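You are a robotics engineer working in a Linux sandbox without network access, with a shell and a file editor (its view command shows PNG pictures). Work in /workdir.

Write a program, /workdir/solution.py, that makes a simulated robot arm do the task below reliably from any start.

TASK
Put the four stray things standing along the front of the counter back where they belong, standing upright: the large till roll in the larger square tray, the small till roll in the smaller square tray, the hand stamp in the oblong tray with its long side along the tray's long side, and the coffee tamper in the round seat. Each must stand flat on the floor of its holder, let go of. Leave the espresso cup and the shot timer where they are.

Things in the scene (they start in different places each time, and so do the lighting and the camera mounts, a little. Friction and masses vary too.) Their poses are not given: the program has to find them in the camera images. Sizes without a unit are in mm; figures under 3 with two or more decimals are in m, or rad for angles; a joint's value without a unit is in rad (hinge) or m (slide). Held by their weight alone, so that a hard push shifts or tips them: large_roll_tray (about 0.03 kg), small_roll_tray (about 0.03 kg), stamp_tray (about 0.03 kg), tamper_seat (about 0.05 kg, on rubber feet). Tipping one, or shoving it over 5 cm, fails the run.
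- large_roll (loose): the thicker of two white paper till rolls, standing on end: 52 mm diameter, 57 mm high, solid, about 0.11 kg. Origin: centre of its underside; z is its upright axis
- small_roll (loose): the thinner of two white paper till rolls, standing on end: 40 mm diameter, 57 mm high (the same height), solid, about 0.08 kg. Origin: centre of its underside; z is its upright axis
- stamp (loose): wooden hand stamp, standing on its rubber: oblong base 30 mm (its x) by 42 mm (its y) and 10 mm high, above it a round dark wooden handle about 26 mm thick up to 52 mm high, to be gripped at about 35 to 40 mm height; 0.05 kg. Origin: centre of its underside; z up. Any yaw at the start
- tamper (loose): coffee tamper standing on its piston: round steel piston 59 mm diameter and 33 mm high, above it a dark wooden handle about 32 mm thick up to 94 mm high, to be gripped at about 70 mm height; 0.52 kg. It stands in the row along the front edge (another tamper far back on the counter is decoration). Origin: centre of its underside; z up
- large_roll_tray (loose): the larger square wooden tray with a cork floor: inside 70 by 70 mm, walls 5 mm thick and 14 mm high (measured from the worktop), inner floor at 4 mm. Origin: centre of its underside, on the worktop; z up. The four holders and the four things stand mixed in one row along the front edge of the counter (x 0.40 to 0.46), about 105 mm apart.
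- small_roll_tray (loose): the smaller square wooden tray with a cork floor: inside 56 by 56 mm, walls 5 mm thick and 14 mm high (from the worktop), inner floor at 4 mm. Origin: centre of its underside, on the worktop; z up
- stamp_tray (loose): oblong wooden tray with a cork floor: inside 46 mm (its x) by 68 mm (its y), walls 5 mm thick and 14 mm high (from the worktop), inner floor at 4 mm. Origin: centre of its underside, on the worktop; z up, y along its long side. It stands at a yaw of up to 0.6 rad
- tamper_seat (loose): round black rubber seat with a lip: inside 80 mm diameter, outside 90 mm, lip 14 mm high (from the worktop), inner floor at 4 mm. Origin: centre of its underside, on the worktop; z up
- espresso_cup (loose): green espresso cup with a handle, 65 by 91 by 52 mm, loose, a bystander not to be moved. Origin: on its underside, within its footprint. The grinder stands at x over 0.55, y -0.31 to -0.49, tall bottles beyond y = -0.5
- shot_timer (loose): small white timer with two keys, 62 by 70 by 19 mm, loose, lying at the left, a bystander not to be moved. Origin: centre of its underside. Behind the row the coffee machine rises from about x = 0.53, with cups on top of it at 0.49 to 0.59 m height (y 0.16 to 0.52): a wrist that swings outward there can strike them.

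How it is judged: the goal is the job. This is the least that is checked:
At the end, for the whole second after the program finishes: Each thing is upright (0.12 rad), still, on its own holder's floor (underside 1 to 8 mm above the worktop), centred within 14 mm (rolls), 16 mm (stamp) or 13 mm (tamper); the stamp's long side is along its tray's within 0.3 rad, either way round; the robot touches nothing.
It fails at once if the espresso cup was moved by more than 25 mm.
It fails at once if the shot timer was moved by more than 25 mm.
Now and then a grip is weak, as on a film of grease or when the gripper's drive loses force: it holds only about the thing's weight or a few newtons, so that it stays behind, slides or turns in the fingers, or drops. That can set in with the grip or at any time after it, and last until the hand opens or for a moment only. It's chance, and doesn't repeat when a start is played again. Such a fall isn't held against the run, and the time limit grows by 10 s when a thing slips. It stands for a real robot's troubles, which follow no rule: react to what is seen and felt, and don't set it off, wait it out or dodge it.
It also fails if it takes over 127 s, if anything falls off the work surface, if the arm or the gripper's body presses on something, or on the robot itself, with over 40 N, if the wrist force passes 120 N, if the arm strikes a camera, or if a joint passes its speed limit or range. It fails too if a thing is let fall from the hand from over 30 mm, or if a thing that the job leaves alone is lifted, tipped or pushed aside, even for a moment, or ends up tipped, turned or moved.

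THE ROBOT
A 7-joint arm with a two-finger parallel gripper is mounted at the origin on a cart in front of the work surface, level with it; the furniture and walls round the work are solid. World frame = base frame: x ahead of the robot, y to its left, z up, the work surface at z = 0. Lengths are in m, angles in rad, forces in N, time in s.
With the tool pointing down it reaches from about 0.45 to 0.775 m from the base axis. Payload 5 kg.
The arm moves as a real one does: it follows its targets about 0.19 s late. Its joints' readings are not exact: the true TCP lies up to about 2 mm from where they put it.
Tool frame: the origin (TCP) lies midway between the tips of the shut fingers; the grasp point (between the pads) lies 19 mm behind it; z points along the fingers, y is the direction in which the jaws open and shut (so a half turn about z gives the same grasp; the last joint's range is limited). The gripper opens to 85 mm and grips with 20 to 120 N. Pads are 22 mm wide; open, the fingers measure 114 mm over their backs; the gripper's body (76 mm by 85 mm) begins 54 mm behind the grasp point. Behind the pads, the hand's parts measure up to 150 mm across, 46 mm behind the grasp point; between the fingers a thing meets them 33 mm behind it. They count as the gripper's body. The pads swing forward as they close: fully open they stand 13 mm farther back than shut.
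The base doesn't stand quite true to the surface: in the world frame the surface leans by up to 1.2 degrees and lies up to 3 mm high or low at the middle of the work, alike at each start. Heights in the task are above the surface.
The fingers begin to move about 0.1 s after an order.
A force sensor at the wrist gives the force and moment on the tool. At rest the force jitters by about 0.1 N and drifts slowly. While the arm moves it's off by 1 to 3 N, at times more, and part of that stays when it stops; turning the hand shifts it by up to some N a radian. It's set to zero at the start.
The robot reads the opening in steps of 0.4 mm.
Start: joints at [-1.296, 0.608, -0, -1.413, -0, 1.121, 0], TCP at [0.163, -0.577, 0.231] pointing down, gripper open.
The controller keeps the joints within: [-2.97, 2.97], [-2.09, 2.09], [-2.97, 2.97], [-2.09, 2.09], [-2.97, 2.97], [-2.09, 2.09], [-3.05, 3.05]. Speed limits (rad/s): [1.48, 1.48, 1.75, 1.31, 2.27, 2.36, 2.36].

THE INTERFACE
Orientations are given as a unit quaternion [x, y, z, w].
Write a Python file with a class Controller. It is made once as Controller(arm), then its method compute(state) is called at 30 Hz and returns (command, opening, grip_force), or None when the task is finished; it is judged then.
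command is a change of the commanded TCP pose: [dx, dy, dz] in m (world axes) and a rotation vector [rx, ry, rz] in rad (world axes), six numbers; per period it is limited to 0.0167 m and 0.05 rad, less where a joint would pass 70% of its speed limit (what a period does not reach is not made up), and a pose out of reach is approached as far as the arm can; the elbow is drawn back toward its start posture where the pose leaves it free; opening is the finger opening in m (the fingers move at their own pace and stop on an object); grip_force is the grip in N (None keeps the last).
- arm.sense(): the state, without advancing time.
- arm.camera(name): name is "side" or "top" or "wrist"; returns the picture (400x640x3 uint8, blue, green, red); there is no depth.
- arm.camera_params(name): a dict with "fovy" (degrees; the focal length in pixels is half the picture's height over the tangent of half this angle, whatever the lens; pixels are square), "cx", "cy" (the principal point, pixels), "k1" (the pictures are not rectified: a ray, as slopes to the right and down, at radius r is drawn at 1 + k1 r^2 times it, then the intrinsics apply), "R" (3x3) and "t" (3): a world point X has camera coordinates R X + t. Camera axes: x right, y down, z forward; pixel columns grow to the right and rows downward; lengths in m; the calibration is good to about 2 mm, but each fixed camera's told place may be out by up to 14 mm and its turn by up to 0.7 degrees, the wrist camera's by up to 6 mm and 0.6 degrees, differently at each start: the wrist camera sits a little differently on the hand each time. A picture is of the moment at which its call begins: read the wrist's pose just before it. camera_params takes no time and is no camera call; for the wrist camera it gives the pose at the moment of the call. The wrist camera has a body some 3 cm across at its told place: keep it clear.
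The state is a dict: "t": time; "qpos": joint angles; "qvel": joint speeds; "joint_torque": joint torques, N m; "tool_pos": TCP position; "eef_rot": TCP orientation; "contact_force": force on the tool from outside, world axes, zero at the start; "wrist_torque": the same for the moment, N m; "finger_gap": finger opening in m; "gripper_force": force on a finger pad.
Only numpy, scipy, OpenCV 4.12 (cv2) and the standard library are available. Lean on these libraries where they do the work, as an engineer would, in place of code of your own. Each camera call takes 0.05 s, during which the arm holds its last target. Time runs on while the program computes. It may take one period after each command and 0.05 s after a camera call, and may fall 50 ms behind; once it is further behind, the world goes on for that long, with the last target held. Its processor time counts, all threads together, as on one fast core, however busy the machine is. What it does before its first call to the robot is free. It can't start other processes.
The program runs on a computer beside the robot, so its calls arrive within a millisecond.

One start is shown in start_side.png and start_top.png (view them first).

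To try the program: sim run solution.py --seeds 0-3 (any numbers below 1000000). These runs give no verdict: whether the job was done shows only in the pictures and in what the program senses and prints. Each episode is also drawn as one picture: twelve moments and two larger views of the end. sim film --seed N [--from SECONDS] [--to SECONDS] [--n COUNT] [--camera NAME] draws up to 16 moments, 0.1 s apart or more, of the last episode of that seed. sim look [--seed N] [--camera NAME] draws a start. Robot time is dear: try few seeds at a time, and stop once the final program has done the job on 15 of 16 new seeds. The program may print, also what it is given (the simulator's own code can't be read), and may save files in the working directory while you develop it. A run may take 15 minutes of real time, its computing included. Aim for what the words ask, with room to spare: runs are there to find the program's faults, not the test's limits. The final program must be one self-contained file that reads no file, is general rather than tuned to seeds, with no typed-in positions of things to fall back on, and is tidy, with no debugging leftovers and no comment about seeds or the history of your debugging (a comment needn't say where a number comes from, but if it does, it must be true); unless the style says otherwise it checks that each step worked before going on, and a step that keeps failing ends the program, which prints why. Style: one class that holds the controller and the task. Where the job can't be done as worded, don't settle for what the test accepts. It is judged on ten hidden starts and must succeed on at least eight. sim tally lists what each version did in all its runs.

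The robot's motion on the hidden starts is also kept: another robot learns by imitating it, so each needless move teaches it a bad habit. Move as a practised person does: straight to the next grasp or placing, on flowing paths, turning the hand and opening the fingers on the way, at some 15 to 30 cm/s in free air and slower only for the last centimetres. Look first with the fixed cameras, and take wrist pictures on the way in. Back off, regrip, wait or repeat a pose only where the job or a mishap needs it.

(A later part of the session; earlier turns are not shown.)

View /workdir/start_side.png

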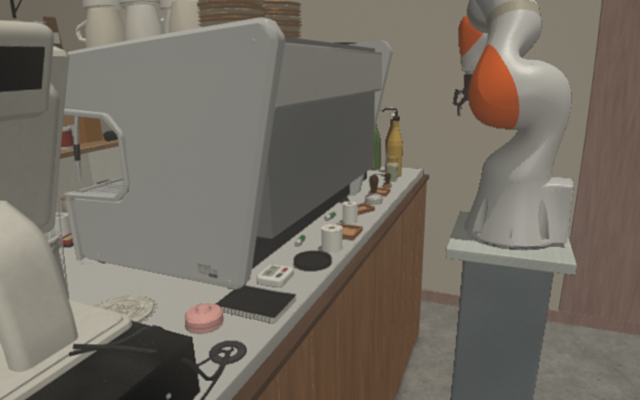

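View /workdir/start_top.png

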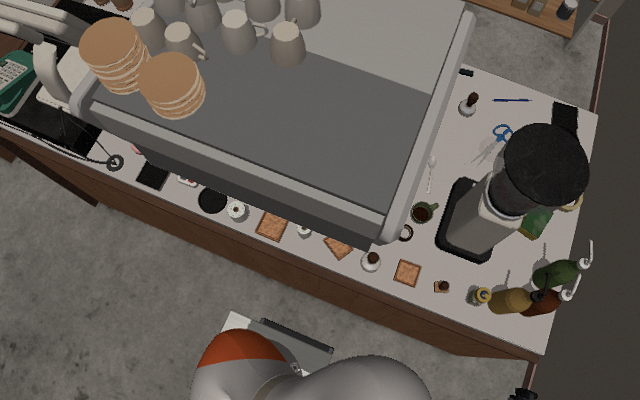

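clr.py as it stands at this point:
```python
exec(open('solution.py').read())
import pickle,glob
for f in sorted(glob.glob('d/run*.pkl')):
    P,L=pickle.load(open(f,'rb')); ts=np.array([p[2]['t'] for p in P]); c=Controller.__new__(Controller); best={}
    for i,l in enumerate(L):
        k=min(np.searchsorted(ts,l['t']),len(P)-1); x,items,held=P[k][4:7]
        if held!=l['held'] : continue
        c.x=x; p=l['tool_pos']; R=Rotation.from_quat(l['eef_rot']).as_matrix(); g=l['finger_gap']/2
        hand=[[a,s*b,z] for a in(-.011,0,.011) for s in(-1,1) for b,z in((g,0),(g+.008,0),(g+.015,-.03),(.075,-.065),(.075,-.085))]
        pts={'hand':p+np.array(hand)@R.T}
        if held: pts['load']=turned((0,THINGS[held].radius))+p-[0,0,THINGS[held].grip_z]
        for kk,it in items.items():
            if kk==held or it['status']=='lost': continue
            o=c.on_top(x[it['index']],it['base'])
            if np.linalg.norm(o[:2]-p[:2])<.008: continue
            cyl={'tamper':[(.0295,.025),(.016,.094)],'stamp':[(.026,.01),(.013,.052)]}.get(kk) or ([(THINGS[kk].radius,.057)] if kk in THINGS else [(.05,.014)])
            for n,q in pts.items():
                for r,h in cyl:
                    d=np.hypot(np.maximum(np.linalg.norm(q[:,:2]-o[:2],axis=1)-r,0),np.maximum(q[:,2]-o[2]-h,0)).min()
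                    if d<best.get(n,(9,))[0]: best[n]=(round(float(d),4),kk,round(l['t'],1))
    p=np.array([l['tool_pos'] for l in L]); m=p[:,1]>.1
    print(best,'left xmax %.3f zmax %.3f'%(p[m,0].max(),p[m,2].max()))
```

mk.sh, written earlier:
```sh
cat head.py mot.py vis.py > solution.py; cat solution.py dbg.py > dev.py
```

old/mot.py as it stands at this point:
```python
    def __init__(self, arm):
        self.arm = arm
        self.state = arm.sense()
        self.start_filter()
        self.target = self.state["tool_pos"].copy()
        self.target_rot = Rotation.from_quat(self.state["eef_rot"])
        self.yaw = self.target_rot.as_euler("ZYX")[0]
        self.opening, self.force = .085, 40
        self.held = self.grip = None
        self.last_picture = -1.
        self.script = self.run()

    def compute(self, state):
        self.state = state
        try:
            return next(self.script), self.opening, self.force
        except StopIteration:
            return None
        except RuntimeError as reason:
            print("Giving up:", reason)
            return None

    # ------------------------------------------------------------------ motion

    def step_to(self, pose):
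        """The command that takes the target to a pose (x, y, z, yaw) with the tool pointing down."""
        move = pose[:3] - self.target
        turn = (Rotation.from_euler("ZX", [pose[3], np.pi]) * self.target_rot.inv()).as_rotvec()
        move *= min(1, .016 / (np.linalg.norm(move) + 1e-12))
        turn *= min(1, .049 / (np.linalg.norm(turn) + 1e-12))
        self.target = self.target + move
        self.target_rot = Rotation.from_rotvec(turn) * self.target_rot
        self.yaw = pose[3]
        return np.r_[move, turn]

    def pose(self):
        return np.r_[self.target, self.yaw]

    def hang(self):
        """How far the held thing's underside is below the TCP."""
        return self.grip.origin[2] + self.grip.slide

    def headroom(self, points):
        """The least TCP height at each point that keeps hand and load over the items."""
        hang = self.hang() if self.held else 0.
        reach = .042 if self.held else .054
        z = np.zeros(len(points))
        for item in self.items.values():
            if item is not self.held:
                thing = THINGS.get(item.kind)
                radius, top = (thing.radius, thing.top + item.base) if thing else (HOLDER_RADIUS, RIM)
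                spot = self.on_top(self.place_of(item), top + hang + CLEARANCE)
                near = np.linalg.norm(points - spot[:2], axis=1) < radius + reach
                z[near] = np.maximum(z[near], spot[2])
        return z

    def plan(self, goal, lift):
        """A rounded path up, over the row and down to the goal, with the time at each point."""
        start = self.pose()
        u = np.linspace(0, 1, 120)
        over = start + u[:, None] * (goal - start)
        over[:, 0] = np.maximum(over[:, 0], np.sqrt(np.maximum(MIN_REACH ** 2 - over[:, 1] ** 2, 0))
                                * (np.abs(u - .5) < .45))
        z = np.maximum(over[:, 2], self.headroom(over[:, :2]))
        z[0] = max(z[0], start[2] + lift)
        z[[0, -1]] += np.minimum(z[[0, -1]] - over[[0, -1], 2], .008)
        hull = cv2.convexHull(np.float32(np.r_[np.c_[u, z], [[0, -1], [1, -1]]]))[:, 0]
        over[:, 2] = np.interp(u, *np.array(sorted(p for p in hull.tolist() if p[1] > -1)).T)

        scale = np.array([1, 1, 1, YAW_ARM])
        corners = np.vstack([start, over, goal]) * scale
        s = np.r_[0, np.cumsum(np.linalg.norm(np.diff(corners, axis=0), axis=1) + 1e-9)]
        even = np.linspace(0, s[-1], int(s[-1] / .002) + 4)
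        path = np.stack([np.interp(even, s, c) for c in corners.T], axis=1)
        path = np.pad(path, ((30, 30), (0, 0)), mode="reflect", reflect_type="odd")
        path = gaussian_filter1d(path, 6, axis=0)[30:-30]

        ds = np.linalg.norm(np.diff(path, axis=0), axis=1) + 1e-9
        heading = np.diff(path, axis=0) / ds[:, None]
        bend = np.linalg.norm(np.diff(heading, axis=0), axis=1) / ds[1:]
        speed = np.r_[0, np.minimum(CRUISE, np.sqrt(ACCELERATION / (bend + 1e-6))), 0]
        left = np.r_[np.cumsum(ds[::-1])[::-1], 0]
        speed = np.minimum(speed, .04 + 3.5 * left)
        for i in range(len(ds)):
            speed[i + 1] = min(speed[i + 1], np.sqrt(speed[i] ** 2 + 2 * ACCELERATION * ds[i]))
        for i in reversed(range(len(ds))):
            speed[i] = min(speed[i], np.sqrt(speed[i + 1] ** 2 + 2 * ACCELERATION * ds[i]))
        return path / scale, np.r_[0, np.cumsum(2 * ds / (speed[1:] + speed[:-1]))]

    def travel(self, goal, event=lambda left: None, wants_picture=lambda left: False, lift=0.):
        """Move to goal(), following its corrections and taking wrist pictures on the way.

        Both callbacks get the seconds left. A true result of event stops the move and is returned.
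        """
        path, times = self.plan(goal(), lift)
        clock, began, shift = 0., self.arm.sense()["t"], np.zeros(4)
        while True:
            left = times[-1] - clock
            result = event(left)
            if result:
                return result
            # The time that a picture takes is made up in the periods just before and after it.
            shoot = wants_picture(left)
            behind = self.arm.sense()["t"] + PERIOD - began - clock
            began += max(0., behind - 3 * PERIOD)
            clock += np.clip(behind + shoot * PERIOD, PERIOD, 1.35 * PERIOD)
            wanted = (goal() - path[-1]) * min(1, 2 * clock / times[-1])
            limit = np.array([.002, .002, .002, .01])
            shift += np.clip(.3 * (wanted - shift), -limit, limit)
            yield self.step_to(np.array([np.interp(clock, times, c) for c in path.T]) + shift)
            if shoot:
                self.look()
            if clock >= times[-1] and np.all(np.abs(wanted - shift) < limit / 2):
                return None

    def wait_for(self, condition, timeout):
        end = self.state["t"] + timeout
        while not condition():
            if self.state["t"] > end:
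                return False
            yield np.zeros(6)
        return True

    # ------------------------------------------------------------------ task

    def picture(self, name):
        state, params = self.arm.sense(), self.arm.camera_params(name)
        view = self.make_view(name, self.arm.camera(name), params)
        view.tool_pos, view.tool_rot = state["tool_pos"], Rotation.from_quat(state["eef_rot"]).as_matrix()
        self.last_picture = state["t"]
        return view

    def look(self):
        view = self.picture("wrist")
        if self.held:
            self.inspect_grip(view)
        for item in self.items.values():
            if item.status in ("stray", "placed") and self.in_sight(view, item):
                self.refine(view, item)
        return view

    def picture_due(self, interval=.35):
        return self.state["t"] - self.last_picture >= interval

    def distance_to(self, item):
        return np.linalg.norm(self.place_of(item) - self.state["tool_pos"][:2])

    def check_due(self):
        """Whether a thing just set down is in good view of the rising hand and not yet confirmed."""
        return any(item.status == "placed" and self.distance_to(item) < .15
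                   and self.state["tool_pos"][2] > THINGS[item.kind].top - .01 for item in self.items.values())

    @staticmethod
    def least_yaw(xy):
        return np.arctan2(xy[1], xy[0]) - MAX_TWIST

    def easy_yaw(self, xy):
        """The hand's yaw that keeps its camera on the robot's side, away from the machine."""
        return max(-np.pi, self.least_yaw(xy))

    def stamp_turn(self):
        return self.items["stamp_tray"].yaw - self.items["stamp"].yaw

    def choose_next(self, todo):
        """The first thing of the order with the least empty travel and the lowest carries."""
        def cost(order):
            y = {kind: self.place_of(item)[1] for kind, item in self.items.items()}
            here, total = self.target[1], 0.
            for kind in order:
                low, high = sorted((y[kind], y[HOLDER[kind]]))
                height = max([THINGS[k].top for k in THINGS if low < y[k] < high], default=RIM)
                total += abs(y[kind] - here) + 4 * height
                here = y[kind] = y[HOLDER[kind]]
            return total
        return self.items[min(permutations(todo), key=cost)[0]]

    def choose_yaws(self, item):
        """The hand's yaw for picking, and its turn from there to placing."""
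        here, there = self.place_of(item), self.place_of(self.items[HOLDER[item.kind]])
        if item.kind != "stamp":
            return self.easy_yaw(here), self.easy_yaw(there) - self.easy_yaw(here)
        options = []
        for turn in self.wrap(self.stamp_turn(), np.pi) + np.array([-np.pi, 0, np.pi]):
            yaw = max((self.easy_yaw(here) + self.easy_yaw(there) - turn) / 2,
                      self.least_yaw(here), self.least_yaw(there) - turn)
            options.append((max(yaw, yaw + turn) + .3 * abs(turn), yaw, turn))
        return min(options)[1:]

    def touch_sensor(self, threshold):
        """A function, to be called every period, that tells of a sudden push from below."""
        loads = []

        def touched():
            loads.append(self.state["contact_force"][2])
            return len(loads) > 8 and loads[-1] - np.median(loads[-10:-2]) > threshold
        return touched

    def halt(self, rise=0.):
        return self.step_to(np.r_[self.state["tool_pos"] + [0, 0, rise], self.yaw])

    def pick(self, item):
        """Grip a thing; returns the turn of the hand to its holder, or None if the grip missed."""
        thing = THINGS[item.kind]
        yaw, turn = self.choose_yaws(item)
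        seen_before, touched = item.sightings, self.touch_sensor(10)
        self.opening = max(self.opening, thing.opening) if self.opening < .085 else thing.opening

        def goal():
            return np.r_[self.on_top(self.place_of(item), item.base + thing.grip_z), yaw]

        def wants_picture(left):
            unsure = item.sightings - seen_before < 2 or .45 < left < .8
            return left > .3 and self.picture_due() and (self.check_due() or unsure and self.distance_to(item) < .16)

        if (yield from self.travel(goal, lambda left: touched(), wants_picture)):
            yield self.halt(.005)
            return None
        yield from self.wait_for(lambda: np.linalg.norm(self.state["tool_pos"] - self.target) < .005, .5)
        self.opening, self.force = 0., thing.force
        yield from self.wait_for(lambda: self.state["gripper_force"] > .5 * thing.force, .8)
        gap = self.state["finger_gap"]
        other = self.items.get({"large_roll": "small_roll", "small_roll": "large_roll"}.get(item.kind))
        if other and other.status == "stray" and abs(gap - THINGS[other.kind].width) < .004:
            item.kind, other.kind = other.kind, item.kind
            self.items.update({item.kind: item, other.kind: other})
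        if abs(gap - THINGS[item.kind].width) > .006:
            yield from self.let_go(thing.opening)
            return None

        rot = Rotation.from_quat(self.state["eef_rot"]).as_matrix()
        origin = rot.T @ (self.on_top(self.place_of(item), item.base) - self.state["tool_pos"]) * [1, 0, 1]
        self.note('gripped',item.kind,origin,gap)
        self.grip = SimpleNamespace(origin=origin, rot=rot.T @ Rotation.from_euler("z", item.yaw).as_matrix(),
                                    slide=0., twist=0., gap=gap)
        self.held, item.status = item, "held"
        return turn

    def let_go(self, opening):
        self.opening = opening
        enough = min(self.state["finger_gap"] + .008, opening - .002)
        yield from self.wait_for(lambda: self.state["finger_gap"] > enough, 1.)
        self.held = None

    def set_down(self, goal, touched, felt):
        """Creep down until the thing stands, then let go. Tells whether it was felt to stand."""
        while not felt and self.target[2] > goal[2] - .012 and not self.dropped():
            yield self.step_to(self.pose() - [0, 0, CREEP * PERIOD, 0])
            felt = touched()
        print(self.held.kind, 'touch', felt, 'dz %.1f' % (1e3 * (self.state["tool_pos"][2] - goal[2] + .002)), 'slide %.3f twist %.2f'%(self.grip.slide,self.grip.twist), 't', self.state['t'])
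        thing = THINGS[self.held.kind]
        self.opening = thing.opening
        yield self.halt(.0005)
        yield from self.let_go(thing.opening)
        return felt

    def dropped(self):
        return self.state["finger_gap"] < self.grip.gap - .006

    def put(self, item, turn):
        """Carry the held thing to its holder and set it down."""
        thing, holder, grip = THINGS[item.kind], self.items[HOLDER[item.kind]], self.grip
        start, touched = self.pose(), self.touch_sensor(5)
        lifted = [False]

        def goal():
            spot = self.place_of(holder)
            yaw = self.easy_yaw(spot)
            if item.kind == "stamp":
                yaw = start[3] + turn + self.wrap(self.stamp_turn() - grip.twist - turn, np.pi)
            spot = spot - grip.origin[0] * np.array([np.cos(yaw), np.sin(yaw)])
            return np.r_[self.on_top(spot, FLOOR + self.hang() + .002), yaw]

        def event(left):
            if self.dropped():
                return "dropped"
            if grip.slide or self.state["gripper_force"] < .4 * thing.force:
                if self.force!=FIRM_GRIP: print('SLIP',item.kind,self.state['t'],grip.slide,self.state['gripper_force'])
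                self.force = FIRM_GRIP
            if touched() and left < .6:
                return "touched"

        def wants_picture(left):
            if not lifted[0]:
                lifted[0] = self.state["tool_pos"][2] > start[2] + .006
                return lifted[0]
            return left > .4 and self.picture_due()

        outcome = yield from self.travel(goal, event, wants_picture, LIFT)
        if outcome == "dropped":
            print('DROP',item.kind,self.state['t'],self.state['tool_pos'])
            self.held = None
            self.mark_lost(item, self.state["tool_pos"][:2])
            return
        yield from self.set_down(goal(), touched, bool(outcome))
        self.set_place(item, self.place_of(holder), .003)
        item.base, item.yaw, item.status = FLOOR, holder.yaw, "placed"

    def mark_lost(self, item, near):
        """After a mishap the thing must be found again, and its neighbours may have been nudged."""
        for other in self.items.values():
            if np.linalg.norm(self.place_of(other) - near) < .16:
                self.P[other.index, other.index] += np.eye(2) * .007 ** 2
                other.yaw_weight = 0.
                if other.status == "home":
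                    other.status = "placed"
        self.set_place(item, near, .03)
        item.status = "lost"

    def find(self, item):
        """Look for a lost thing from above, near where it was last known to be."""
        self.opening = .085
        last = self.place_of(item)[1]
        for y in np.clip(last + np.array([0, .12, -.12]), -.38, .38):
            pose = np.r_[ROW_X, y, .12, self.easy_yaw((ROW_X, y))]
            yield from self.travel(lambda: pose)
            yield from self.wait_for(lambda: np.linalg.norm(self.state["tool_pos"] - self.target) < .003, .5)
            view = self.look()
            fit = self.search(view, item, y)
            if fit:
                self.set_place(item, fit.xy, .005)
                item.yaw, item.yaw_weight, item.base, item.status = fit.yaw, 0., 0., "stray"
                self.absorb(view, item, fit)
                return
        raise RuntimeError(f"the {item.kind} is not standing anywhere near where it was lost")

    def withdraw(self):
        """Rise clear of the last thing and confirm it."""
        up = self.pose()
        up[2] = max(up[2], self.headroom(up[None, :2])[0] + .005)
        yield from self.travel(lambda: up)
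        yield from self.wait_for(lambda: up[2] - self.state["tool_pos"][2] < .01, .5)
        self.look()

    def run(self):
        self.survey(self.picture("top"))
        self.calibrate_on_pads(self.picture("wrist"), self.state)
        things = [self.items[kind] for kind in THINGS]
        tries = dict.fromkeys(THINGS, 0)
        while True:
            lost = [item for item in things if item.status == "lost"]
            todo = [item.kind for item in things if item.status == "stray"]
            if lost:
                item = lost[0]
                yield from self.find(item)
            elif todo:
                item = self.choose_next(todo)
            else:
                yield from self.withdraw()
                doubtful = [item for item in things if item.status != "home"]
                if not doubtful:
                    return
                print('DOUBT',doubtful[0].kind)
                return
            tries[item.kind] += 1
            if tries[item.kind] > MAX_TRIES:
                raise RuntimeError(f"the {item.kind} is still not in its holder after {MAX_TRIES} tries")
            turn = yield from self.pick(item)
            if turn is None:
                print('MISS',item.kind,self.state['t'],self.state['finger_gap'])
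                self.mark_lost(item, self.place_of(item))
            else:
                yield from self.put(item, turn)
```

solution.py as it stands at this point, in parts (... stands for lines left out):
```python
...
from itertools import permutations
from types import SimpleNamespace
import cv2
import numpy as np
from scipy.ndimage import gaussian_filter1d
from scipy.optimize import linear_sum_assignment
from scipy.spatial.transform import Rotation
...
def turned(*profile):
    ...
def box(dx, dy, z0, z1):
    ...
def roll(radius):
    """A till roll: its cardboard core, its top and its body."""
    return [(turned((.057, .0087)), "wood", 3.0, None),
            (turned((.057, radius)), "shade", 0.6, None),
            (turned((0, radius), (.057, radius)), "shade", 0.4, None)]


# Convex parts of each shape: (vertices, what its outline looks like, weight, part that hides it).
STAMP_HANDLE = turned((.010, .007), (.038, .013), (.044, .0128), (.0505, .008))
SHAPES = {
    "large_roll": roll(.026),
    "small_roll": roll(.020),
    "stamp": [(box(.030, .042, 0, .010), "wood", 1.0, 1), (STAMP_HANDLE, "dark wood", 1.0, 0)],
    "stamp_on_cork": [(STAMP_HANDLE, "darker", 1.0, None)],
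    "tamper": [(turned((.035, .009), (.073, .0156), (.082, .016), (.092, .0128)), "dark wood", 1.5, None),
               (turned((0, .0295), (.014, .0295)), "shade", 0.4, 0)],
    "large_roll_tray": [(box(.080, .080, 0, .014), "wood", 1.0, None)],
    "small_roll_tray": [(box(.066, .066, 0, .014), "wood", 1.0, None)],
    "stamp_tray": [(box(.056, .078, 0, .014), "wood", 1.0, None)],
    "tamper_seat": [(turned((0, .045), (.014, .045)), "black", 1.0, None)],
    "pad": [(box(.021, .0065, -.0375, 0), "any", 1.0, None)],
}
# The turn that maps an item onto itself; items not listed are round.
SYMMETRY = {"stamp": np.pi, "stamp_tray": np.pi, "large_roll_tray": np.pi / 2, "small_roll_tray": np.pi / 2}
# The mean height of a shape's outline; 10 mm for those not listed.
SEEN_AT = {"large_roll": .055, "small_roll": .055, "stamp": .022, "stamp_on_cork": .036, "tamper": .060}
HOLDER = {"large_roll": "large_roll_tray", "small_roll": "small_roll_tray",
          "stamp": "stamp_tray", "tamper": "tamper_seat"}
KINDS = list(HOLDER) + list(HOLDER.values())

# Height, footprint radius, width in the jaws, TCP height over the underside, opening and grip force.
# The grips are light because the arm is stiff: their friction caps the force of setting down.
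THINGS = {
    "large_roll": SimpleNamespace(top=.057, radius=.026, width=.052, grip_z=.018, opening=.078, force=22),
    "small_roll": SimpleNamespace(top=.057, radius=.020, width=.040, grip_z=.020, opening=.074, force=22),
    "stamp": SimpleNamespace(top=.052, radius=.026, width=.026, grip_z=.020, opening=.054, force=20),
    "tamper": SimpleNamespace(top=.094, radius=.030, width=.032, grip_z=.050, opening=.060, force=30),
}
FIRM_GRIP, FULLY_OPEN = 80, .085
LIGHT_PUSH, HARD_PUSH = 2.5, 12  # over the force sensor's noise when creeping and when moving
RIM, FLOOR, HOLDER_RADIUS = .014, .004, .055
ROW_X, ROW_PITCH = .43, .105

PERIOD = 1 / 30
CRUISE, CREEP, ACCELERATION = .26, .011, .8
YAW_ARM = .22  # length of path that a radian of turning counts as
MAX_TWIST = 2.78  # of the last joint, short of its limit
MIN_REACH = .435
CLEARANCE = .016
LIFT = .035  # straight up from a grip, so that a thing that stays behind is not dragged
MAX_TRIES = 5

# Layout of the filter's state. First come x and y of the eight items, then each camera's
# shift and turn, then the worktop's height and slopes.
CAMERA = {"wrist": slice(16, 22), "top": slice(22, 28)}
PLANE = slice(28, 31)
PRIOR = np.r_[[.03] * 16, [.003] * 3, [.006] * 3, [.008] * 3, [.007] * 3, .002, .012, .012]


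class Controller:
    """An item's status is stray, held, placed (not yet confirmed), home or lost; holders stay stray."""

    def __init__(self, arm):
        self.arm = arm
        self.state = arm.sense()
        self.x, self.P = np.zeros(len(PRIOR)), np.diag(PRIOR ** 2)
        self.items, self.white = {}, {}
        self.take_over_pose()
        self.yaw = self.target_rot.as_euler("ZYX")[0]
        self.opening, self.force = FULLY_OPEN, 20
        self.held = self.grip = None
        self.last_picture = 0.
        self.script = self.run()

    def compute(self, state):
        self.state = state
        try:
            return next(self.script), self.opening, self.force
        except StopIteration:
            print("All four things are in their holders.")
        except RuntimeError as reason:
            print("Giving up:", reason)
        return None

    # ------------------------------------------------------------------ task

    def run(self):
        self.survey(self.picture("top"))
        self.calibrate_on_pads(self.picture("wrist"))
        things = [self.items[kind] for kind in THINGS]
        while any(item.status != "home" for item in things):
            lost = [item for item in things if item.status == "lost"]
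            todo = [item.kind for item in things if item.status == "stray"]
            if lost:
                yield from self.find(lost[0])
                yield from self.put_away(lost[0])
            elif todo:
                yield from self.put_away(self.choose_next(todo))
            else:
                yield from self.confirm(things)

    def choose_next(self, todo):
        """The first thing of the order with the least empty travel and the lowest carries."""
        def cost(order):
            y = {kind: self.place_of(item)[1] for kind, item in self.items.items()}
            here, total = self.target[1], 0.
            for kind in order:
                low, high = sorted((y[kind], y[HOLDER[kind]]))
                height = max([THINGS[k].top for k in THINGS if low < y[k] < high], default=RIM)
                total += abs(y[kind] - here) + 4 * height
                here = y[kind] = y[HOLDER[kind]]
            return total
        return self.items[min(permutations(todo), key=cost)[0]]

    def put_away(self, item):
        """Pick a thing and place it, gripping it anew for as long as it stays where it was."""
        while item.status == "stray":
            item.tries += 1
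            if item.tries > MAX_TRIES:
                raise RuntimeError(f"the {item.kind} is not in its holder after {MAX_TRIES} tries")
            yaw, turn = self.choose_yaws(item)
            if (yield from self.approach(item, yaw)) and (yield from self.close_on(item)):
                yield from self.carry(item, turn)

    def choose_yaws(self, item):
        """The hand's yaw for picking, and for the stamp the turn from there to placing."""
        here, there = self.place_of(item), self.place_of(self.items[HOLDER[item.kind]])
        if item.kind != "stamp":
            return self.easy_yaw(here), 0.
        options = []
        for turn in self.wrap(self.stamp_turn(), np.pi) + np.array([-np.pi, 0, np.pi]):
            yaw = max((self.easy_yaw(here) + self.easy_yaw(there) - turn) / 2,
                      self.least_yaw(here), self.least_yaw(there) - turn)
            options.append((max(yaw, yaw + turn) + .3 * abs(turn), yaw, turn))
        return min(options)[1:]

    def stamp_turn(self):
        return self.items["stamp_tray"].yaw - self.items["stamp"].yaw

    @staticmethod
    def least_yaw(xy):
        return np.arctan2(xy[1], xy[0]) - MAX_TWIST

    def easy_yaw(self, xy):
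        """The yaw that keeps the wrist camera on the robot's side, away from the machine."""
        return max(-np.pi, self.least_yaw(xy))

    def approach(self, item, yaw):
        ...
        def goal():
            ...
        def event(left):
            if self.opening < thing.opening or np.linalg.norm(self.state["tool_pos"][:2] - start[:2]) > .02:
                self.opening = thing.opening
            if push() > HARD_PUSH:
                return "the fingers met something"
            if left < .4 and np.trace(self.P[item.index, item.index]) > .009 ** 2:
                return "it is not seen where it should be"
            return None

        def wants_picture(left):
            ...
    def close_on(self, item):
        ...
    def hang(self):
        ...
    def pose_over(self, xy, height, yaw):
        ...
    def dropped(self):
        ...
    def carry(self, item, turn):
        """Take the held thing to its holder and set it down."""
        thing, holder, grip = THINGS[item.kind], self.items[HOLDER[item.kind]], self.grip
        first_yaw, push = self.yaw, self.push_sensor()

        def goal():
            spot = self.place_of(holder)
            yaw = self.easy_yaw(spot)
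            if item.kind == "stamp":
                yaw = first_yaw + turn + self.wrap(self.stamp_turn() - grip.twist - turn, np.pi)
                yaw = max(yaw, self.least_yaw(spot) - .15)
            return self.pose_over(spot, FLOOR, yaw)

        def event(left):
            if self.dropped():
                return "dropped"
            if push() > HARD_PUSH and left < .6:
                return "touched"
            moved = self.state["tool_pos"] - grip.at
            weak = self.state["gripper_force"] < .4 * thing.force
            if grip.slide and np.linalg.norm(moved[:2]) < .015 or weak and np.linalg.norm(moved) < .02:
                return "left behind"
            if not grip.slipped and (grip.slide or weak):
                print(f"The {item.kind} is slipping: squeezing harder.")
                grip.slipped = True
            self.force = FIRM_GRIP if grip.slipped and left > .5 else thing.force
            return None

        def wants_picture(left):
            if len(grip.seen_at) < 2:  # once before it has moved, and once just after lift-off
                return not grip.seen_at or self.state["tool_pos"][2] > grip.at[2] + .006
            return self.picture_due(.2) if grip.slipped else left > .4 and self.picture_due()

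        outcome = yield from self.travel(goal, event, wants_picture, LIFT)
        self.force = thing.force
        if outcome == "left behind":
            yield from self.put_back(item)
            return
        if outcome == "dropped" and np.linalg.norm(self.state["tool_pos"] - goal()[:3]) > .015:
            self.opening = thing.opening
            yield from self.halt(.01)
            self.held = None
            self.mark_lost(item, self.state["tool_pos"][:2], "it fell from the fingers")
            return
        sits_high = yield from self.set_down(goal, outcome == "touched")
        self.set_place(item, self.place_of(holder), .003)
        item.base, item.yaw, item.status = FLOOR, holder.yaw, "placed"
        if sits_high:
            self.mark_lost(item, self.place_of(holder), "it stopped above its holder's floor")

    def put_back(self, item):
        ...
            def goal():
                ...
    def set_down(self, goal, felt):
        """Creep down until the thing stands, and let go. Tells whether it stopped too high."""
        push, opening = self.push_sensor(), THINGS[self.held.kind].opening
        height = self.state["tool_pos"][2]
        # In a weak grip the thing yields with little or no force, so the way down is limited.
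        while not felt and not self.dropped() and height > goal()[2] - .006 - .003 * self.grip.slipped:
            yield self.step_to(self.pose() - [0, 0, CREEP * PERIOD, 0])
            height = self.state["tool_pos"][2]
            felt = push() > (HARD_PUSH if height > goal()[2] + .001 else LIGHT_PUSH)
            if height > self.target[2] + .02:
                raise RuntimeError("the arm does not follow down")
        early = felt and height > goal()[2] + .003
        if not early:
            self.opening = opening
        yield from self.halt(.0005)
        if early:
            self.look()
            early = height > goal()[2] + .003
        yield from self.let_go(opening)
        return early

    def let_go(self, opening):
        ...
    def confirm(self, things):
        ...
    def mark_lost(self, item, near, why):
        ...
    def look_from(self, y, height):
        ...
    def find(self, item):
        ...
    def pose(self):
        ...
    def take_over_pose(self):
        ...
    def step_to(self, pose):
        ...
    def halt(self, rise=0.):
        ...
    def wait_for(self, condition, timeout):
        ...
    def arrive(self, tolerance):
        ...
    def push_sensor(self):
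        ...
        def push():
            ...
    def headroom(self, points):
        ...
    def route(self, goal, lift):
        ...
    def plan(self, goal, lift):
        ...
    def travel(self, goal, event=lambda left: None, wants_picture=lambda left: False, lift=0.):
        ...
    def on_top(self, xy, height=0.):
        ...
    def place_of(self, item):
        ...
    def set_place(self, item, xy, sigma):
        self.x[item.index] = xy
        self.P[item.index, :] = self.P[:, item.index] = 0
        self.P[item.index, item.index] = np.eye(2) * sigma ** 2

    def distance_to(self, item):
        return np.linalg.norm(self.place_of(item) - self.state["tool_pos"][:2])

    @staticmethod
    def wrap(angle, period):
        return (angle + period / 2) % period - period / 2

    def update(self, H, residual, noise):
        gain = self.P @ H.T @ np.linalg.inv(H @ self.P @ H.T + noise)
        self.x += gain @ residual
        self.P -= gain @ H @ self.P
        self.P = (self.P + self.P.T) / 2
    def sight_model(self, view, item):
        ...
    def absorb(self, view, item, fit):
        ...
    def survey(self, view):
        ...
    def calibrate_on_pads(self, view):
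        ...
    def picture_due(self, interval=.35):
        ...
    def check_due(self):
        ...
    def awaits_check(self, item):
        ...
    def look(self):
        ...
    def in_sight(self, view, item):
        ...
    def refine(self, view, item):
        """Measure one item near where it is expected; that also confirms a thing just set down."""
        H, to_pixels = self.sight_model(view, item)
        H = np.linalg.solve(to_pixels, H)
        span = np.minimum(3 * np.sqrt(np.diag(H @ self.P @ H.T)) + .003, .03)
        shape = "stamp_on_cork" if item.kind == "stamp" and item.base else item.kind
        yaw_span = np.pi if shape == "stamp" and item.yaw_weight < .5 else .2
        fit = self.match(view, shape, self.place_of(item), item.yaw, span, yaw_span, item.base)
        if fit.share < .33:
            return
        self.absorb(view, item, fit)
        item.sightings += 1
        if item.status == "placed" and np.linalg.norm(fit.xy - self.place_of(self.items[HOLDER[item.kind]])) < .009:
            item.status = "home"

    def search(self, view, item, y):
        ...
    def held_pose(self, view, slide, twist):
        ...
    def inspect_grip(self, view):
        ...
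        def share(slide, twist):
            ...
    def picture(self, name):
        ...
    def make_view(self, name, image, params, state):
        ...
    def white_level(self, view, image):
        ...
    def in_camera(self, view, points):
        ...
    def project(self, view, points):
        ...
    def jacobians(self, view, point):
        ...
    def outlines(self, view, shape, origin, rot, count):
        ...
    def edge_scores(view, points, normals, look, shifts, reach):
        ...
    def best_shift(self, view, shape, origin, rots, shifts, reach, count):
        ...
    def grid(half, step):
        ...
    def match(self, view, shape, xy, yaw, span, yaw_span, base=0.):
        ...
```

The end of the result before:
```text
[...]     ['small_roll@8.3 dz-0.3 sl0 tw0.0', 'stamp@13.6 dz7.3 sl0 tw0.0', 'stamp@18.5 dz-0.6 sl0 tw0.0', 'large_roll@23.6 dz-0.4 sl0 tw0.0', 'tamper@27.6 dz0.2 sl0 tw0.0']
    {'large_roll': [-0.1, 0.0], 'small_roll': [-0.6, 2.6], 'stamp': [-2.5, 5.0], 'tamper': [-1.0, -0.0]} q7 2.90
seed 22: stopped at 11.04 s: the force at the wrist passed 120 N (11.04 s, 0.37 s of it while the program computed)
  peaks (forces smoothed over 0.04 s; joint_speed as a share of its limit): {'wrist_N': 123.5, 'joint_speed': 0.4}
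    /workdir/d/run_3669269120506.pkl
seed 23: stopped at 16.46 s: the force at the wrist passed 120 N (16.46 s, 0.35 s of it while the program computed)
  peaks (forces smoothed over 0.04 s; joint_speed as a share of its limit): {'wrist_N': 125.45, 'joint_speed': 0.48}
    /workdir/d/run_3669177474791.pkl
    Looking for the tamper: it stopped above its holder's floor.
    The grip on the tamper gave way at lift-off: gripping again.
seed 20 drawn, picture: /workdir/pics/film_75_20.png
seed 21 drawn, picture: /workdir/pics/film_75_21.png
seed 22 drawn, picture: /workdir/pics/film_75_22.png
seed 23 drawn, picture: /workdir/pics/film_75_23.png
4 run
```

```bash
cd /workdir; sim film --seed 22 --from 10.3 --to 11.04 --n 8 --camera wrist; sim film --seed 23 --from 12.5 --to 16.46 --n 16 --camera wrist
```

```text
picture: /workdir/pics/part_0_22.png
picture: /workdir/pics/part_1_23.png
```

View /workdir/pics/part_0_22.png

View /workdir/pics/part_1_23.png

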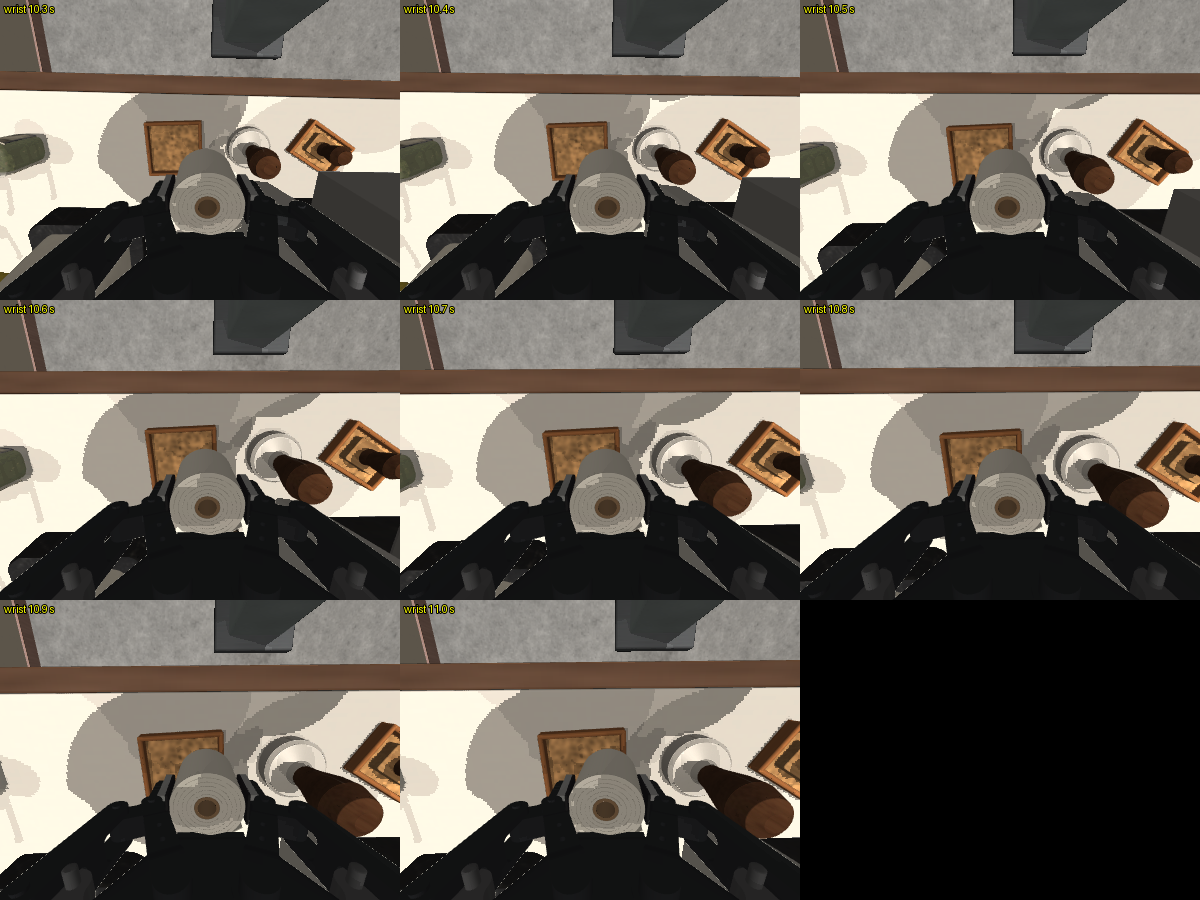

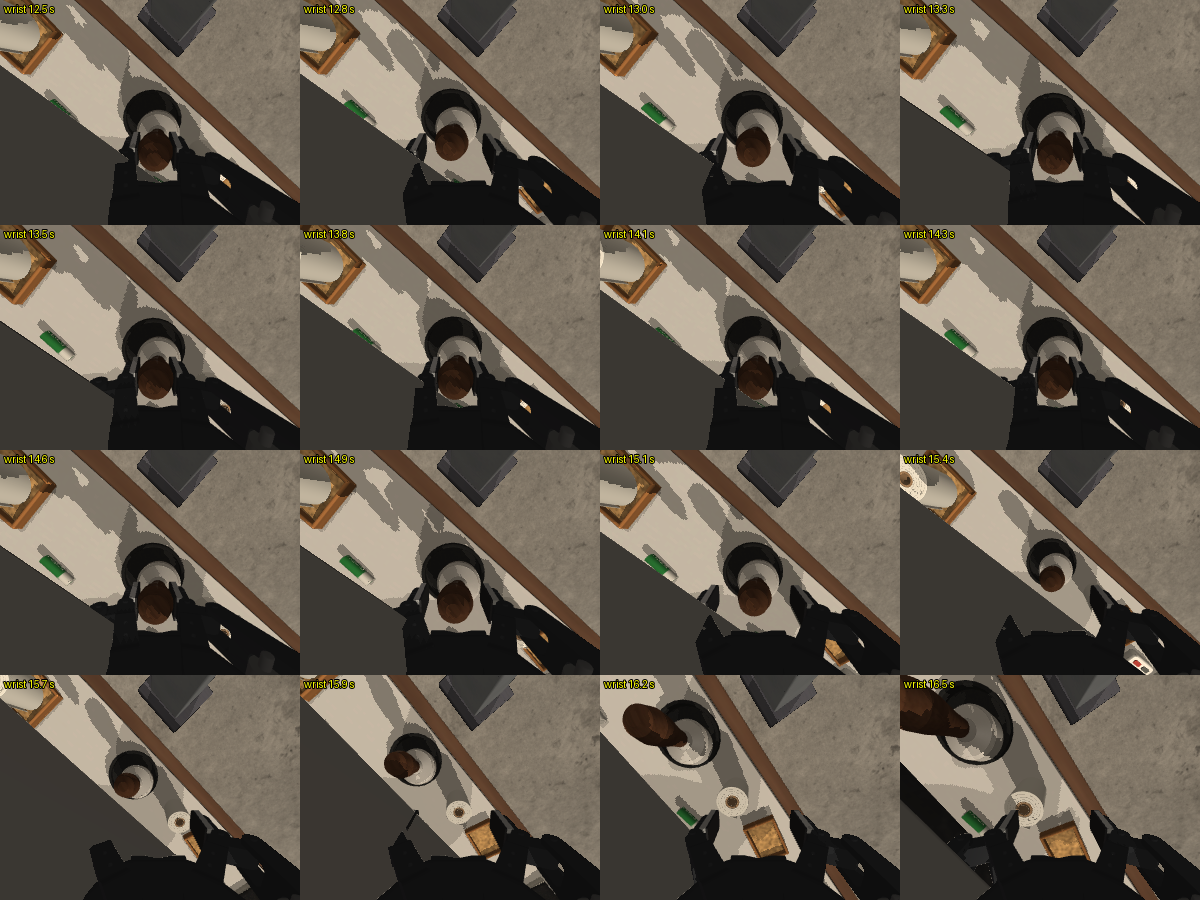

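```bash
cd /workdir; cat >> inj.py <<'E'
    def look(s):
        n=len(s.notes); v=_D.look(s)
        with open(s.fn[:-3]+'stream','ab') as f: pickle.dump((s.pics[-1],s.notes[n:]),f)
        return v
E
cat dev.py inj.py > devi.py; rm d/run*; sim run devi.py --seeds 23 | grep -v -e printed; cat > st.py <<'E'
import pickle,glob,sys
f=open(sys.argv[1],'rb'); P=[]
try:
    while 1:
        p,n=pickle.load(f); P.append(p)
        for l in n:
            if sys.argv[2] in l: print(l)
except EOFError: pass
pickle.dump((P,[]),open('tmp.pkl','wb'))
E
python3 st.py d/*.stream small_roll
```

```text
seed 23: stopped at 15.30 s: the force at the wrist passed 120 N (15.3 s, 0.37 s of it while the program computed)
  peaks (forces smoothed over 0.04 s; joint_speed as a share of its limit): {'wrist_N': 146.15, 'joint_speed': 0.49}
    /workdir/d/run_3804071553674.pkl
    Looking for the tamper: it stopped above its holder's floor.
seed 23 drawn, picture: /workdir/pics/film_76_23.png
1 run
2.53 small_roll_tray 0.91 [ 0.443 -0.271] [-0.7  1.8] -0.16
2.92 small_roll_tray 0.85 [ 0.442 -0.272] [-0.7  0. ] -0.15
2.92 small_roll 0.60 [ 0.445 -0.174] [-0.6  0. ] 0.00
3.30 small_roll_tray 0.84 [ 0.442 -0.271] [0.  0.6] -0.11
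3.30 small_roll 0.61 [ 0.445 -0.173] [0.  0.5] 0.00
4.18 small_roll_tray 0.83 [ 0.442 -0.272] [0. 0.] -0.14
4.47 small_roll_tray 0.90 [ 0.442 -0.272] [0. 0.] -0.14
4.88 small_roll_tray 0.95 [ 0.442 -0.272] [0. 0.] -0.14
6.93 small_roll_tray 0.94 [ 0.442 -0.271] [0.  0.6] -0.14
7.35 small_roll 0.86 [0.415 0.257] [-2.3  0. ] 0.00
9.00 small_roll 0.61 [0.414 0.257] [-0.8  0. ] 0.00
9.88 small_roll 0.07 [0.414 0.257] [-1.2  0. ] 0.00
11.07 small_roll 0.42 [0.395 0.285] [-20.2  28.1] 0.00
11.48 small_roll 0.22 [0.392 0.281] [-3.5 -2.9] 0.00
12.23 small_roll 0.14 [0.391 0.279] [-4.5 -5.4] 0.00
12.52 small_roll 0.15 [0.392 0.278] [-2.8 -6. ] 0.00
13.67 small_roll 0.16 [0.39  0.275] [-5.1 -8.8] 0.00
14.08 small_roll 0.11 [0.393 0.277] [-2.  -7.2] 0.00
14.50 small_roll 0.16 [0.389 0.279] [-6.6 -4.8] 0.00
14.92 small_roll -0.04 [0.386 0.279] [-8.9 -6. ] 0.00
```

```bash
cd /workdir; python3 - <<'E'
s=open('solution.py').read()
def R(a,b):
    global s
    assert s.count(a)==1,a
    s=s.replace(a,b)
R('''        if fit.share < .33:
            return
''','''        # The farther from its expected place an item seems to be, the clearer it has to be.
        jump = np.linalg.norm(fit.xy - self.place_of(item))
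        if fit.share < np.interp(jump, [.004, .02], [FAINT, CLEAR]):
            if self.held or self.distance_to(item) > .05:
                return
            fit = self.match(view, shape, self.place_of(item), item.yaw, .04, yaw_span, item.base)
            if fit.share < CLEAR:
                return
            self.set_place(item, fit.xy, .005)
''')
R("MAX_TRIES = 5\n","MAX_TRIES = 5\nFAINT, CLEAR = .33, .55  # shares of an outline that are seen\n")
R("if left < .4 and np.trace","if left < .55 and np.trace")
R('''    @staticmethod
    def least_yaw(xy):
        return np.arctan2(xy[1], xy[0]) - MAX_TWIST
''','''    def least_yaw(self, xy):
        """The yaw is bounded by the last joint, and beside the tall tamper by the jaws' knuckles."""
        yaw = np.arctan2(xy[1], xy[0]) - MAX_TWIST
        tamper = self.items["tamper"]
        dx, dy = self.place_of(tamper) - xy
        if tamper.status in ("stray", "placed", "home") and .05 < abs(dy) < .14:
            yaw = max(yaw, -np.pi - np.arctan(dx / dy) + .55)
        return yaw
''')
open('solution.py','w').write(s)
E
sh mk.sh; cat dev.py inj.py > devi.py; rm d/run*; sim run devi.py --seeds 22-25 | grep -v -e printed; python3 clr.py
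```

```text
seed 22: ran (26.37 s, 0.41 s of it while the program computed)
  peaks (forces smoothed over 0.04 s; joint_speed as a share of its limit): {'wrist_N': 73.76, 'joint_speed': 0.45}
    /workdir/d/run_3860769790688.pkl
    Looking for the large_roll: it stopped above its holder's floor.
    All four things are in their holders.
    ['stamp@6.2 dz-2.1 sl0 tw0.0', 'large_roll@10.7 dz8.4 sl0 tw0.0', 'large_roll@14.8 dz-0.2 sl0 tw0.0', 'tamper@20.1 dz-0.9 sl0 tw0.0', 'small_roll@24.2 dz-0.5 sl0 tw0.0']
    {'large_roll': [0.9, 4.3], 'small_roll': [0.2, -0.0], 'stamp': [-1.4, -0.0], 'tamper': [0.1, -0.7]} q7 2.87
seed 23: ran (28.45 s, 0.38 s of it while the program computed)
  peaks (forces smoothed over 0.04 s; joint_speed as a share of its limit): {'wrist_N': 61.67, 'joint_speed': 0.48}
    /workdir/d/run_3860970914482.pkl
    Looking for the tamper: it stopped above its holder's floor.
    All four things are in their holders.
    ['large_roll@6.2 dz-0.5 sl0 tw0.0', 'tamper@10.0 dz7.1 sl0 tw0.0', 'tamper@13.7 dz-0.3 sl0 tw0.0', 'small_roll@19.8 dz-0.5 sl0 tw0.0', 'stamp@26.3 dz0.3 sl0 tw0.0']
    {'large_roll': [-0.6, 0.2], 'small_roll': [-0.1, 0.1], 'stamp': [1.7, 0.8], 'tamper': [0.9, 1.1]} q7 2.89
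seed 24: ran (29.75 s, 0.35 s of it while the program computed)
  peaks (forces smoothed over 0.04 s; joint_speed as a share of its limit): {'wrist_N': 64.85, 'joint_speed': 0.49}
    /workdir/d/run_3860833430424.pkl
    Looking for the tamper: it stopped above its holder's floor.
    All four things are in their holders.
    ['small_roll@6.9 dz-4.4 sl0 tw0.0', 'tamper@10.7 dz7.4 sl0 tw0.0', 'tamper@14.4 dz-0.2 sl0 tw0.0', 'stamp@20.5 dz-0.4 sl0 tw0.0', 'large_roll@27.6 dz0.0 sl0 tw0.0']
    {'large_roll': [0.4, 0.4], 'small_roll': [-1.8, -0.0], 'stamp': [0.7, -0.0], 'tamper': [1.8, 1.0]} q7 2.86
seed 25: ran (32.64 s, 0.47 s of it while the program computed)
  peaks (forces smoothed over 0.04 s; joint_speed as a share of its limit): {'wrist_N': 50.73, 'joint_speed': 0.5}
    /workdir/d/run_3860949075396.pkl
    Looking for the small_roll: it stopped above its holder's floor.
    Looking for the small_roll: the fingers closed to 47 mm.
    All four things are in their holders.
    ['tamper@8.1 dz-0.1 sl0 tw0.0', 'small_roll@13.7 dz7.4 sl0 tw0.0', 'small_roll@20.3 dz-0.2 sl0 tw0.0', 'stamp@25.7 dz-0.1 sl0 tw0.0', 'large_roll@30.4 dz-0.3 sl0 tw0.0']
    {'large_roll': [0.0, -0.0], 'small_roll': [-2.3, 0.4], 'stamp': [0.7, -0.4], 'tamper': [-1.9, -2.3]} q7 2.89
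seed 22 drawn, picture: /workdir/pics/film_80_22.png
seed 23 drawn, picture: /workdir/pics/film_80_23.png
seed 24 drawn, picture: /workdir/pics/film_80_24.png
seed 25 drawn, picture: /workdir/pics/film_80_25.png
4 run
{'hand': (0.0084, 'large_roll_tray', 13.5), 'load': (0.0, 'large_roll_tray', 13.5)} left xmax 0.427 zmax 0.116
{'hand': (0.0166, 'tamper', 7.9), 'load': (0.0, 'tamper_seat', 10.6)} left xmax 0.433 zmax 0.133
{'hand': (0.0153, 'small_roll_tray', 13.7), 'load': (0.0, 'small_roll_tray', 13.6)} left xmax 0.429 zmax 0.121
{'hand': (0.0155, 'small_roll_tray', 4.1), 'load': (0.0, 'tamper_seat', 10.0)} left xmax 0.432 zmax 0.134
```

```bash
cd /workdir; python3 - <<'E'
s=open('solution.py').read()
def R(a,b):
    global s
    assert s.count(a)==1,a
    s=s.replace(a,b)
R('''if outcome == "dropped" and np.linalg.norm(self.state["tool_pos"] - goal()[:3]) > .015:''','''if outcome == "dropped":''')
R("CLEARANCE = .016","CLEARANCE = .018")
R('''        if item.status == "placed" and np.linalg.norm(fit.xy - self.place_of(self.items[HOLDER[item.kind]])) < .009:
            item.status = "home"
''','''        if item.status == "placed" and fit.share > (CLEAR if shape == "stamp_on_cork" else FAINT):
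            if np.linalg.norm(fit.xy - self.place_of(self.items[HOLDER[item.kind]])) < .009:
                item.status = "home"
''')
R('''            if height > self.target[2] + .02:
                raise RuntimeError("the arm does not follow down")
''','''            if height > self.target[2] + .03:
                raise RuntimeError("the arm does not follow its target down")
''')
open('solution.py','w').write(s)
exec(s)
c=Controller.__new__(Controller); c.items={}; c.held=None; c.x=np.zeros(31); c.target=np.array([.44,0,.02]); c.yaw=-2.8
for d in([0,0,0,0],[0,0,.001,0],[0,0,0,1],[.013,0,0,0]):
    for lift in(0,.035):
        p,t=c.plan(c.pose()+d,lift); print(len(p),t[-1].round(3),np.isfinite(p).all(),np.abs(p[-1]-c.pose()-d).max().round(6))
E
sim run solution.py --seeds 100-107 | grep -v printed
```

```text
4 0.0 True 0.0
47 0.915 True 0.0
4 0.072 True 0.0
46 0.901 True 0.0
114 1.34 True 0.0
137 1.644 True 0.0
10 0.297 True 0.0
47 0.919 True 0.0
seed 100: ran (23.73 s, 0.42 s of it while the program computed)
  peaks (forces smoothed over 0.04 s; joint_speed as a share of its limit): {'wrist_N': 34.66, 'joint_speed': 0.47}
    All four things are in their holders.
seed 101: ran (24.71 s, 0.39 s of it while the program computed)
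  peaks (forces smoothed over 0.04 s; joint_speed as a share of its limit): {'wrist_N': 38.2, 'joint_speed': 0.4}
    All four things are in their holders.
seed 102: ran (24.63 s, 0.33 s of it while the program computed)
  peaks (forces smoothed over 0.04 s; joint_speed as a share of its limit): {'wrist_N': 40.92, 'joint_speed': 0.48}
    All four things are in their holders.
seed 103: ran (26.42 s, 0.39 s of it while the program computed)
  peaks (forces smoothed over 0.04 s; joint_speed as a share of its limit): {'wrist_N': 32.09, 'joint_speed': 0.47}
    The small_roll is slipping: squeezing harder.
    All four things are in their holders.
seed 104: ran (24.72 s, 0.38 s of it while the program computed)
  peaks (forces smoothed over 0.04 s; joint_speed as a share of its limit): {'wrist_N': 41.51, 'joint_speed': 0.4}
    All four things are in their holders.
seed 105: ran (20.31 s, 0.38 s of it while the program computed)
  peaks (forces smoothed over 0.04 s; joint_speed as a share of its limit): {'wrist_N': 32.43, 'joint_speed': 0.47}
    All four things are in their holders.
seed 106: ran (54.09 s, 0.41 s of it while the program computed)
  peaks (forces smoothed over 0.04 s; joint_speed as a share of its limit): {'wrist_N': 41.53, 'joint_speed': 0.49}
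    The grip on the tamper gave way at lift-off: gripping again.
    Looking for the tamper: it is not seen upright in its holder.
    Looking for the tamper: it is not seen upright in its holder.
    Looking for the tamper: it is not seen upright in its holder.
    Looking for the tamper: it is not seen upright in its holder.
    Giving up: the tamper is not in its holder after 5 tries
seed 107: ran (24.46 s, 0.36 s of it while the program computed)
  peaks (forces smoothed over 0.04 s; joint_speed as a share of its limit): {'wrist_N': 37.85, 'joint_speed': 0.51}
    All four things are in their holders.
seed 100 drawn, picture: /workdir/pics/film_88_100.png
seed 101 drawn, picture: /workdir/pics/film_88_101.png
seed 102 drawn, picture: /workdir/pics/film_88_102.png
seed 103 drawn, picture: /workdir/pics/film_88_103.png
seed 104 drawn, picture: /workdir/pics/film_88_104.png
seed 105 drawn, picture: /workdir/pics/film_88_105.png
seed 106 drawn, picture: /workdir/pics/film_88_106.png
seed 107 drawn, picture: /workdir/pics/film_88_107.png
8 run
```

View /workdir/pics/film_88_106.png

```bash
cd /workdir; sim film --seed 106 --from 2 --to 34 --n 16 --camera wrist
```

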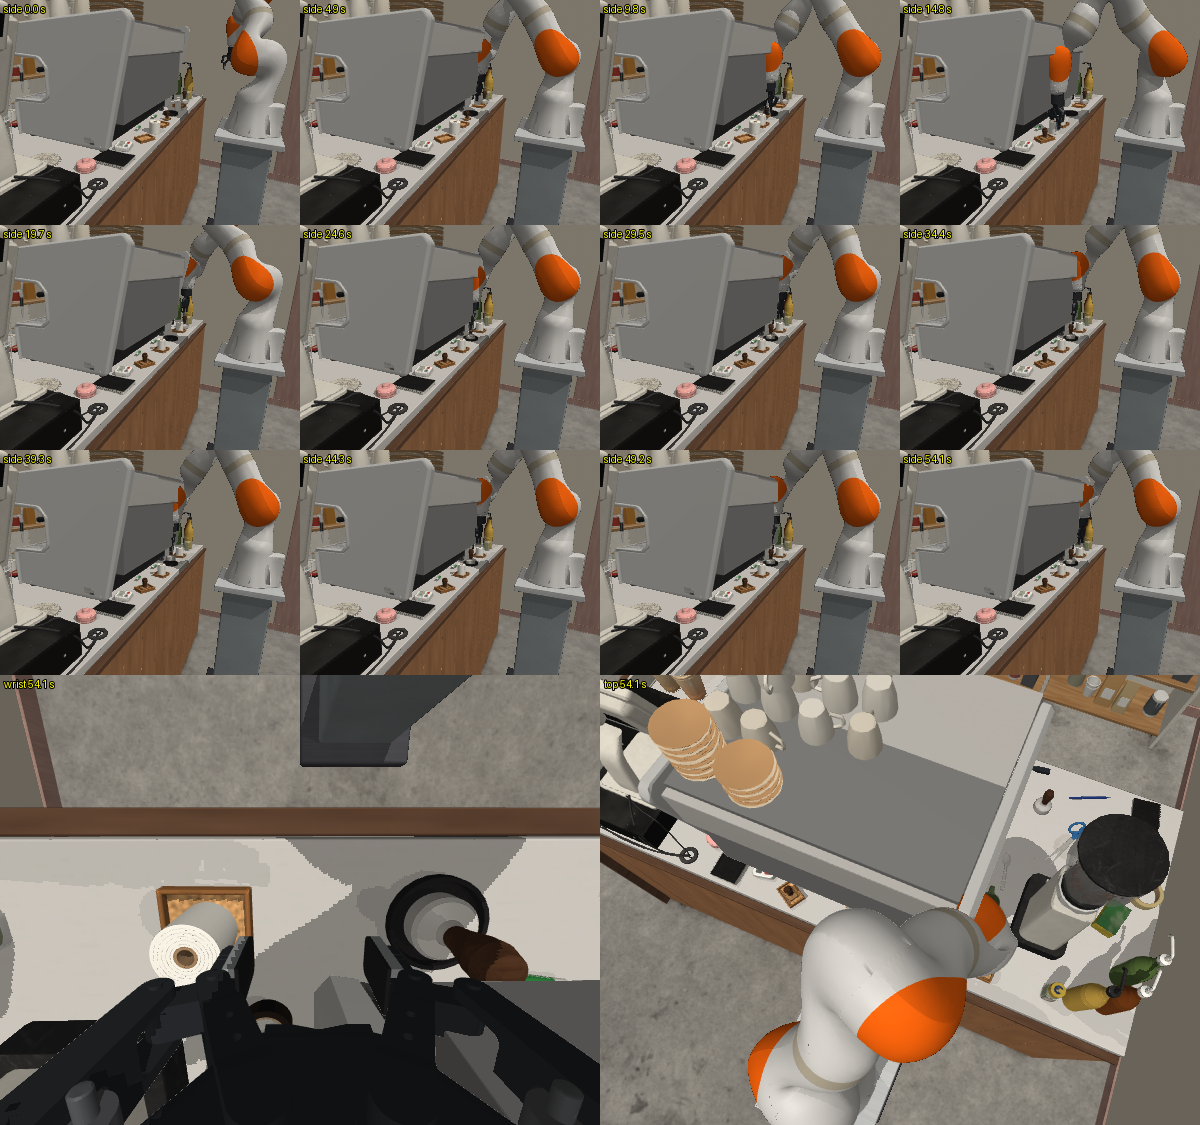

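```text
picture: /workdir/pics/part_2_106.png
```

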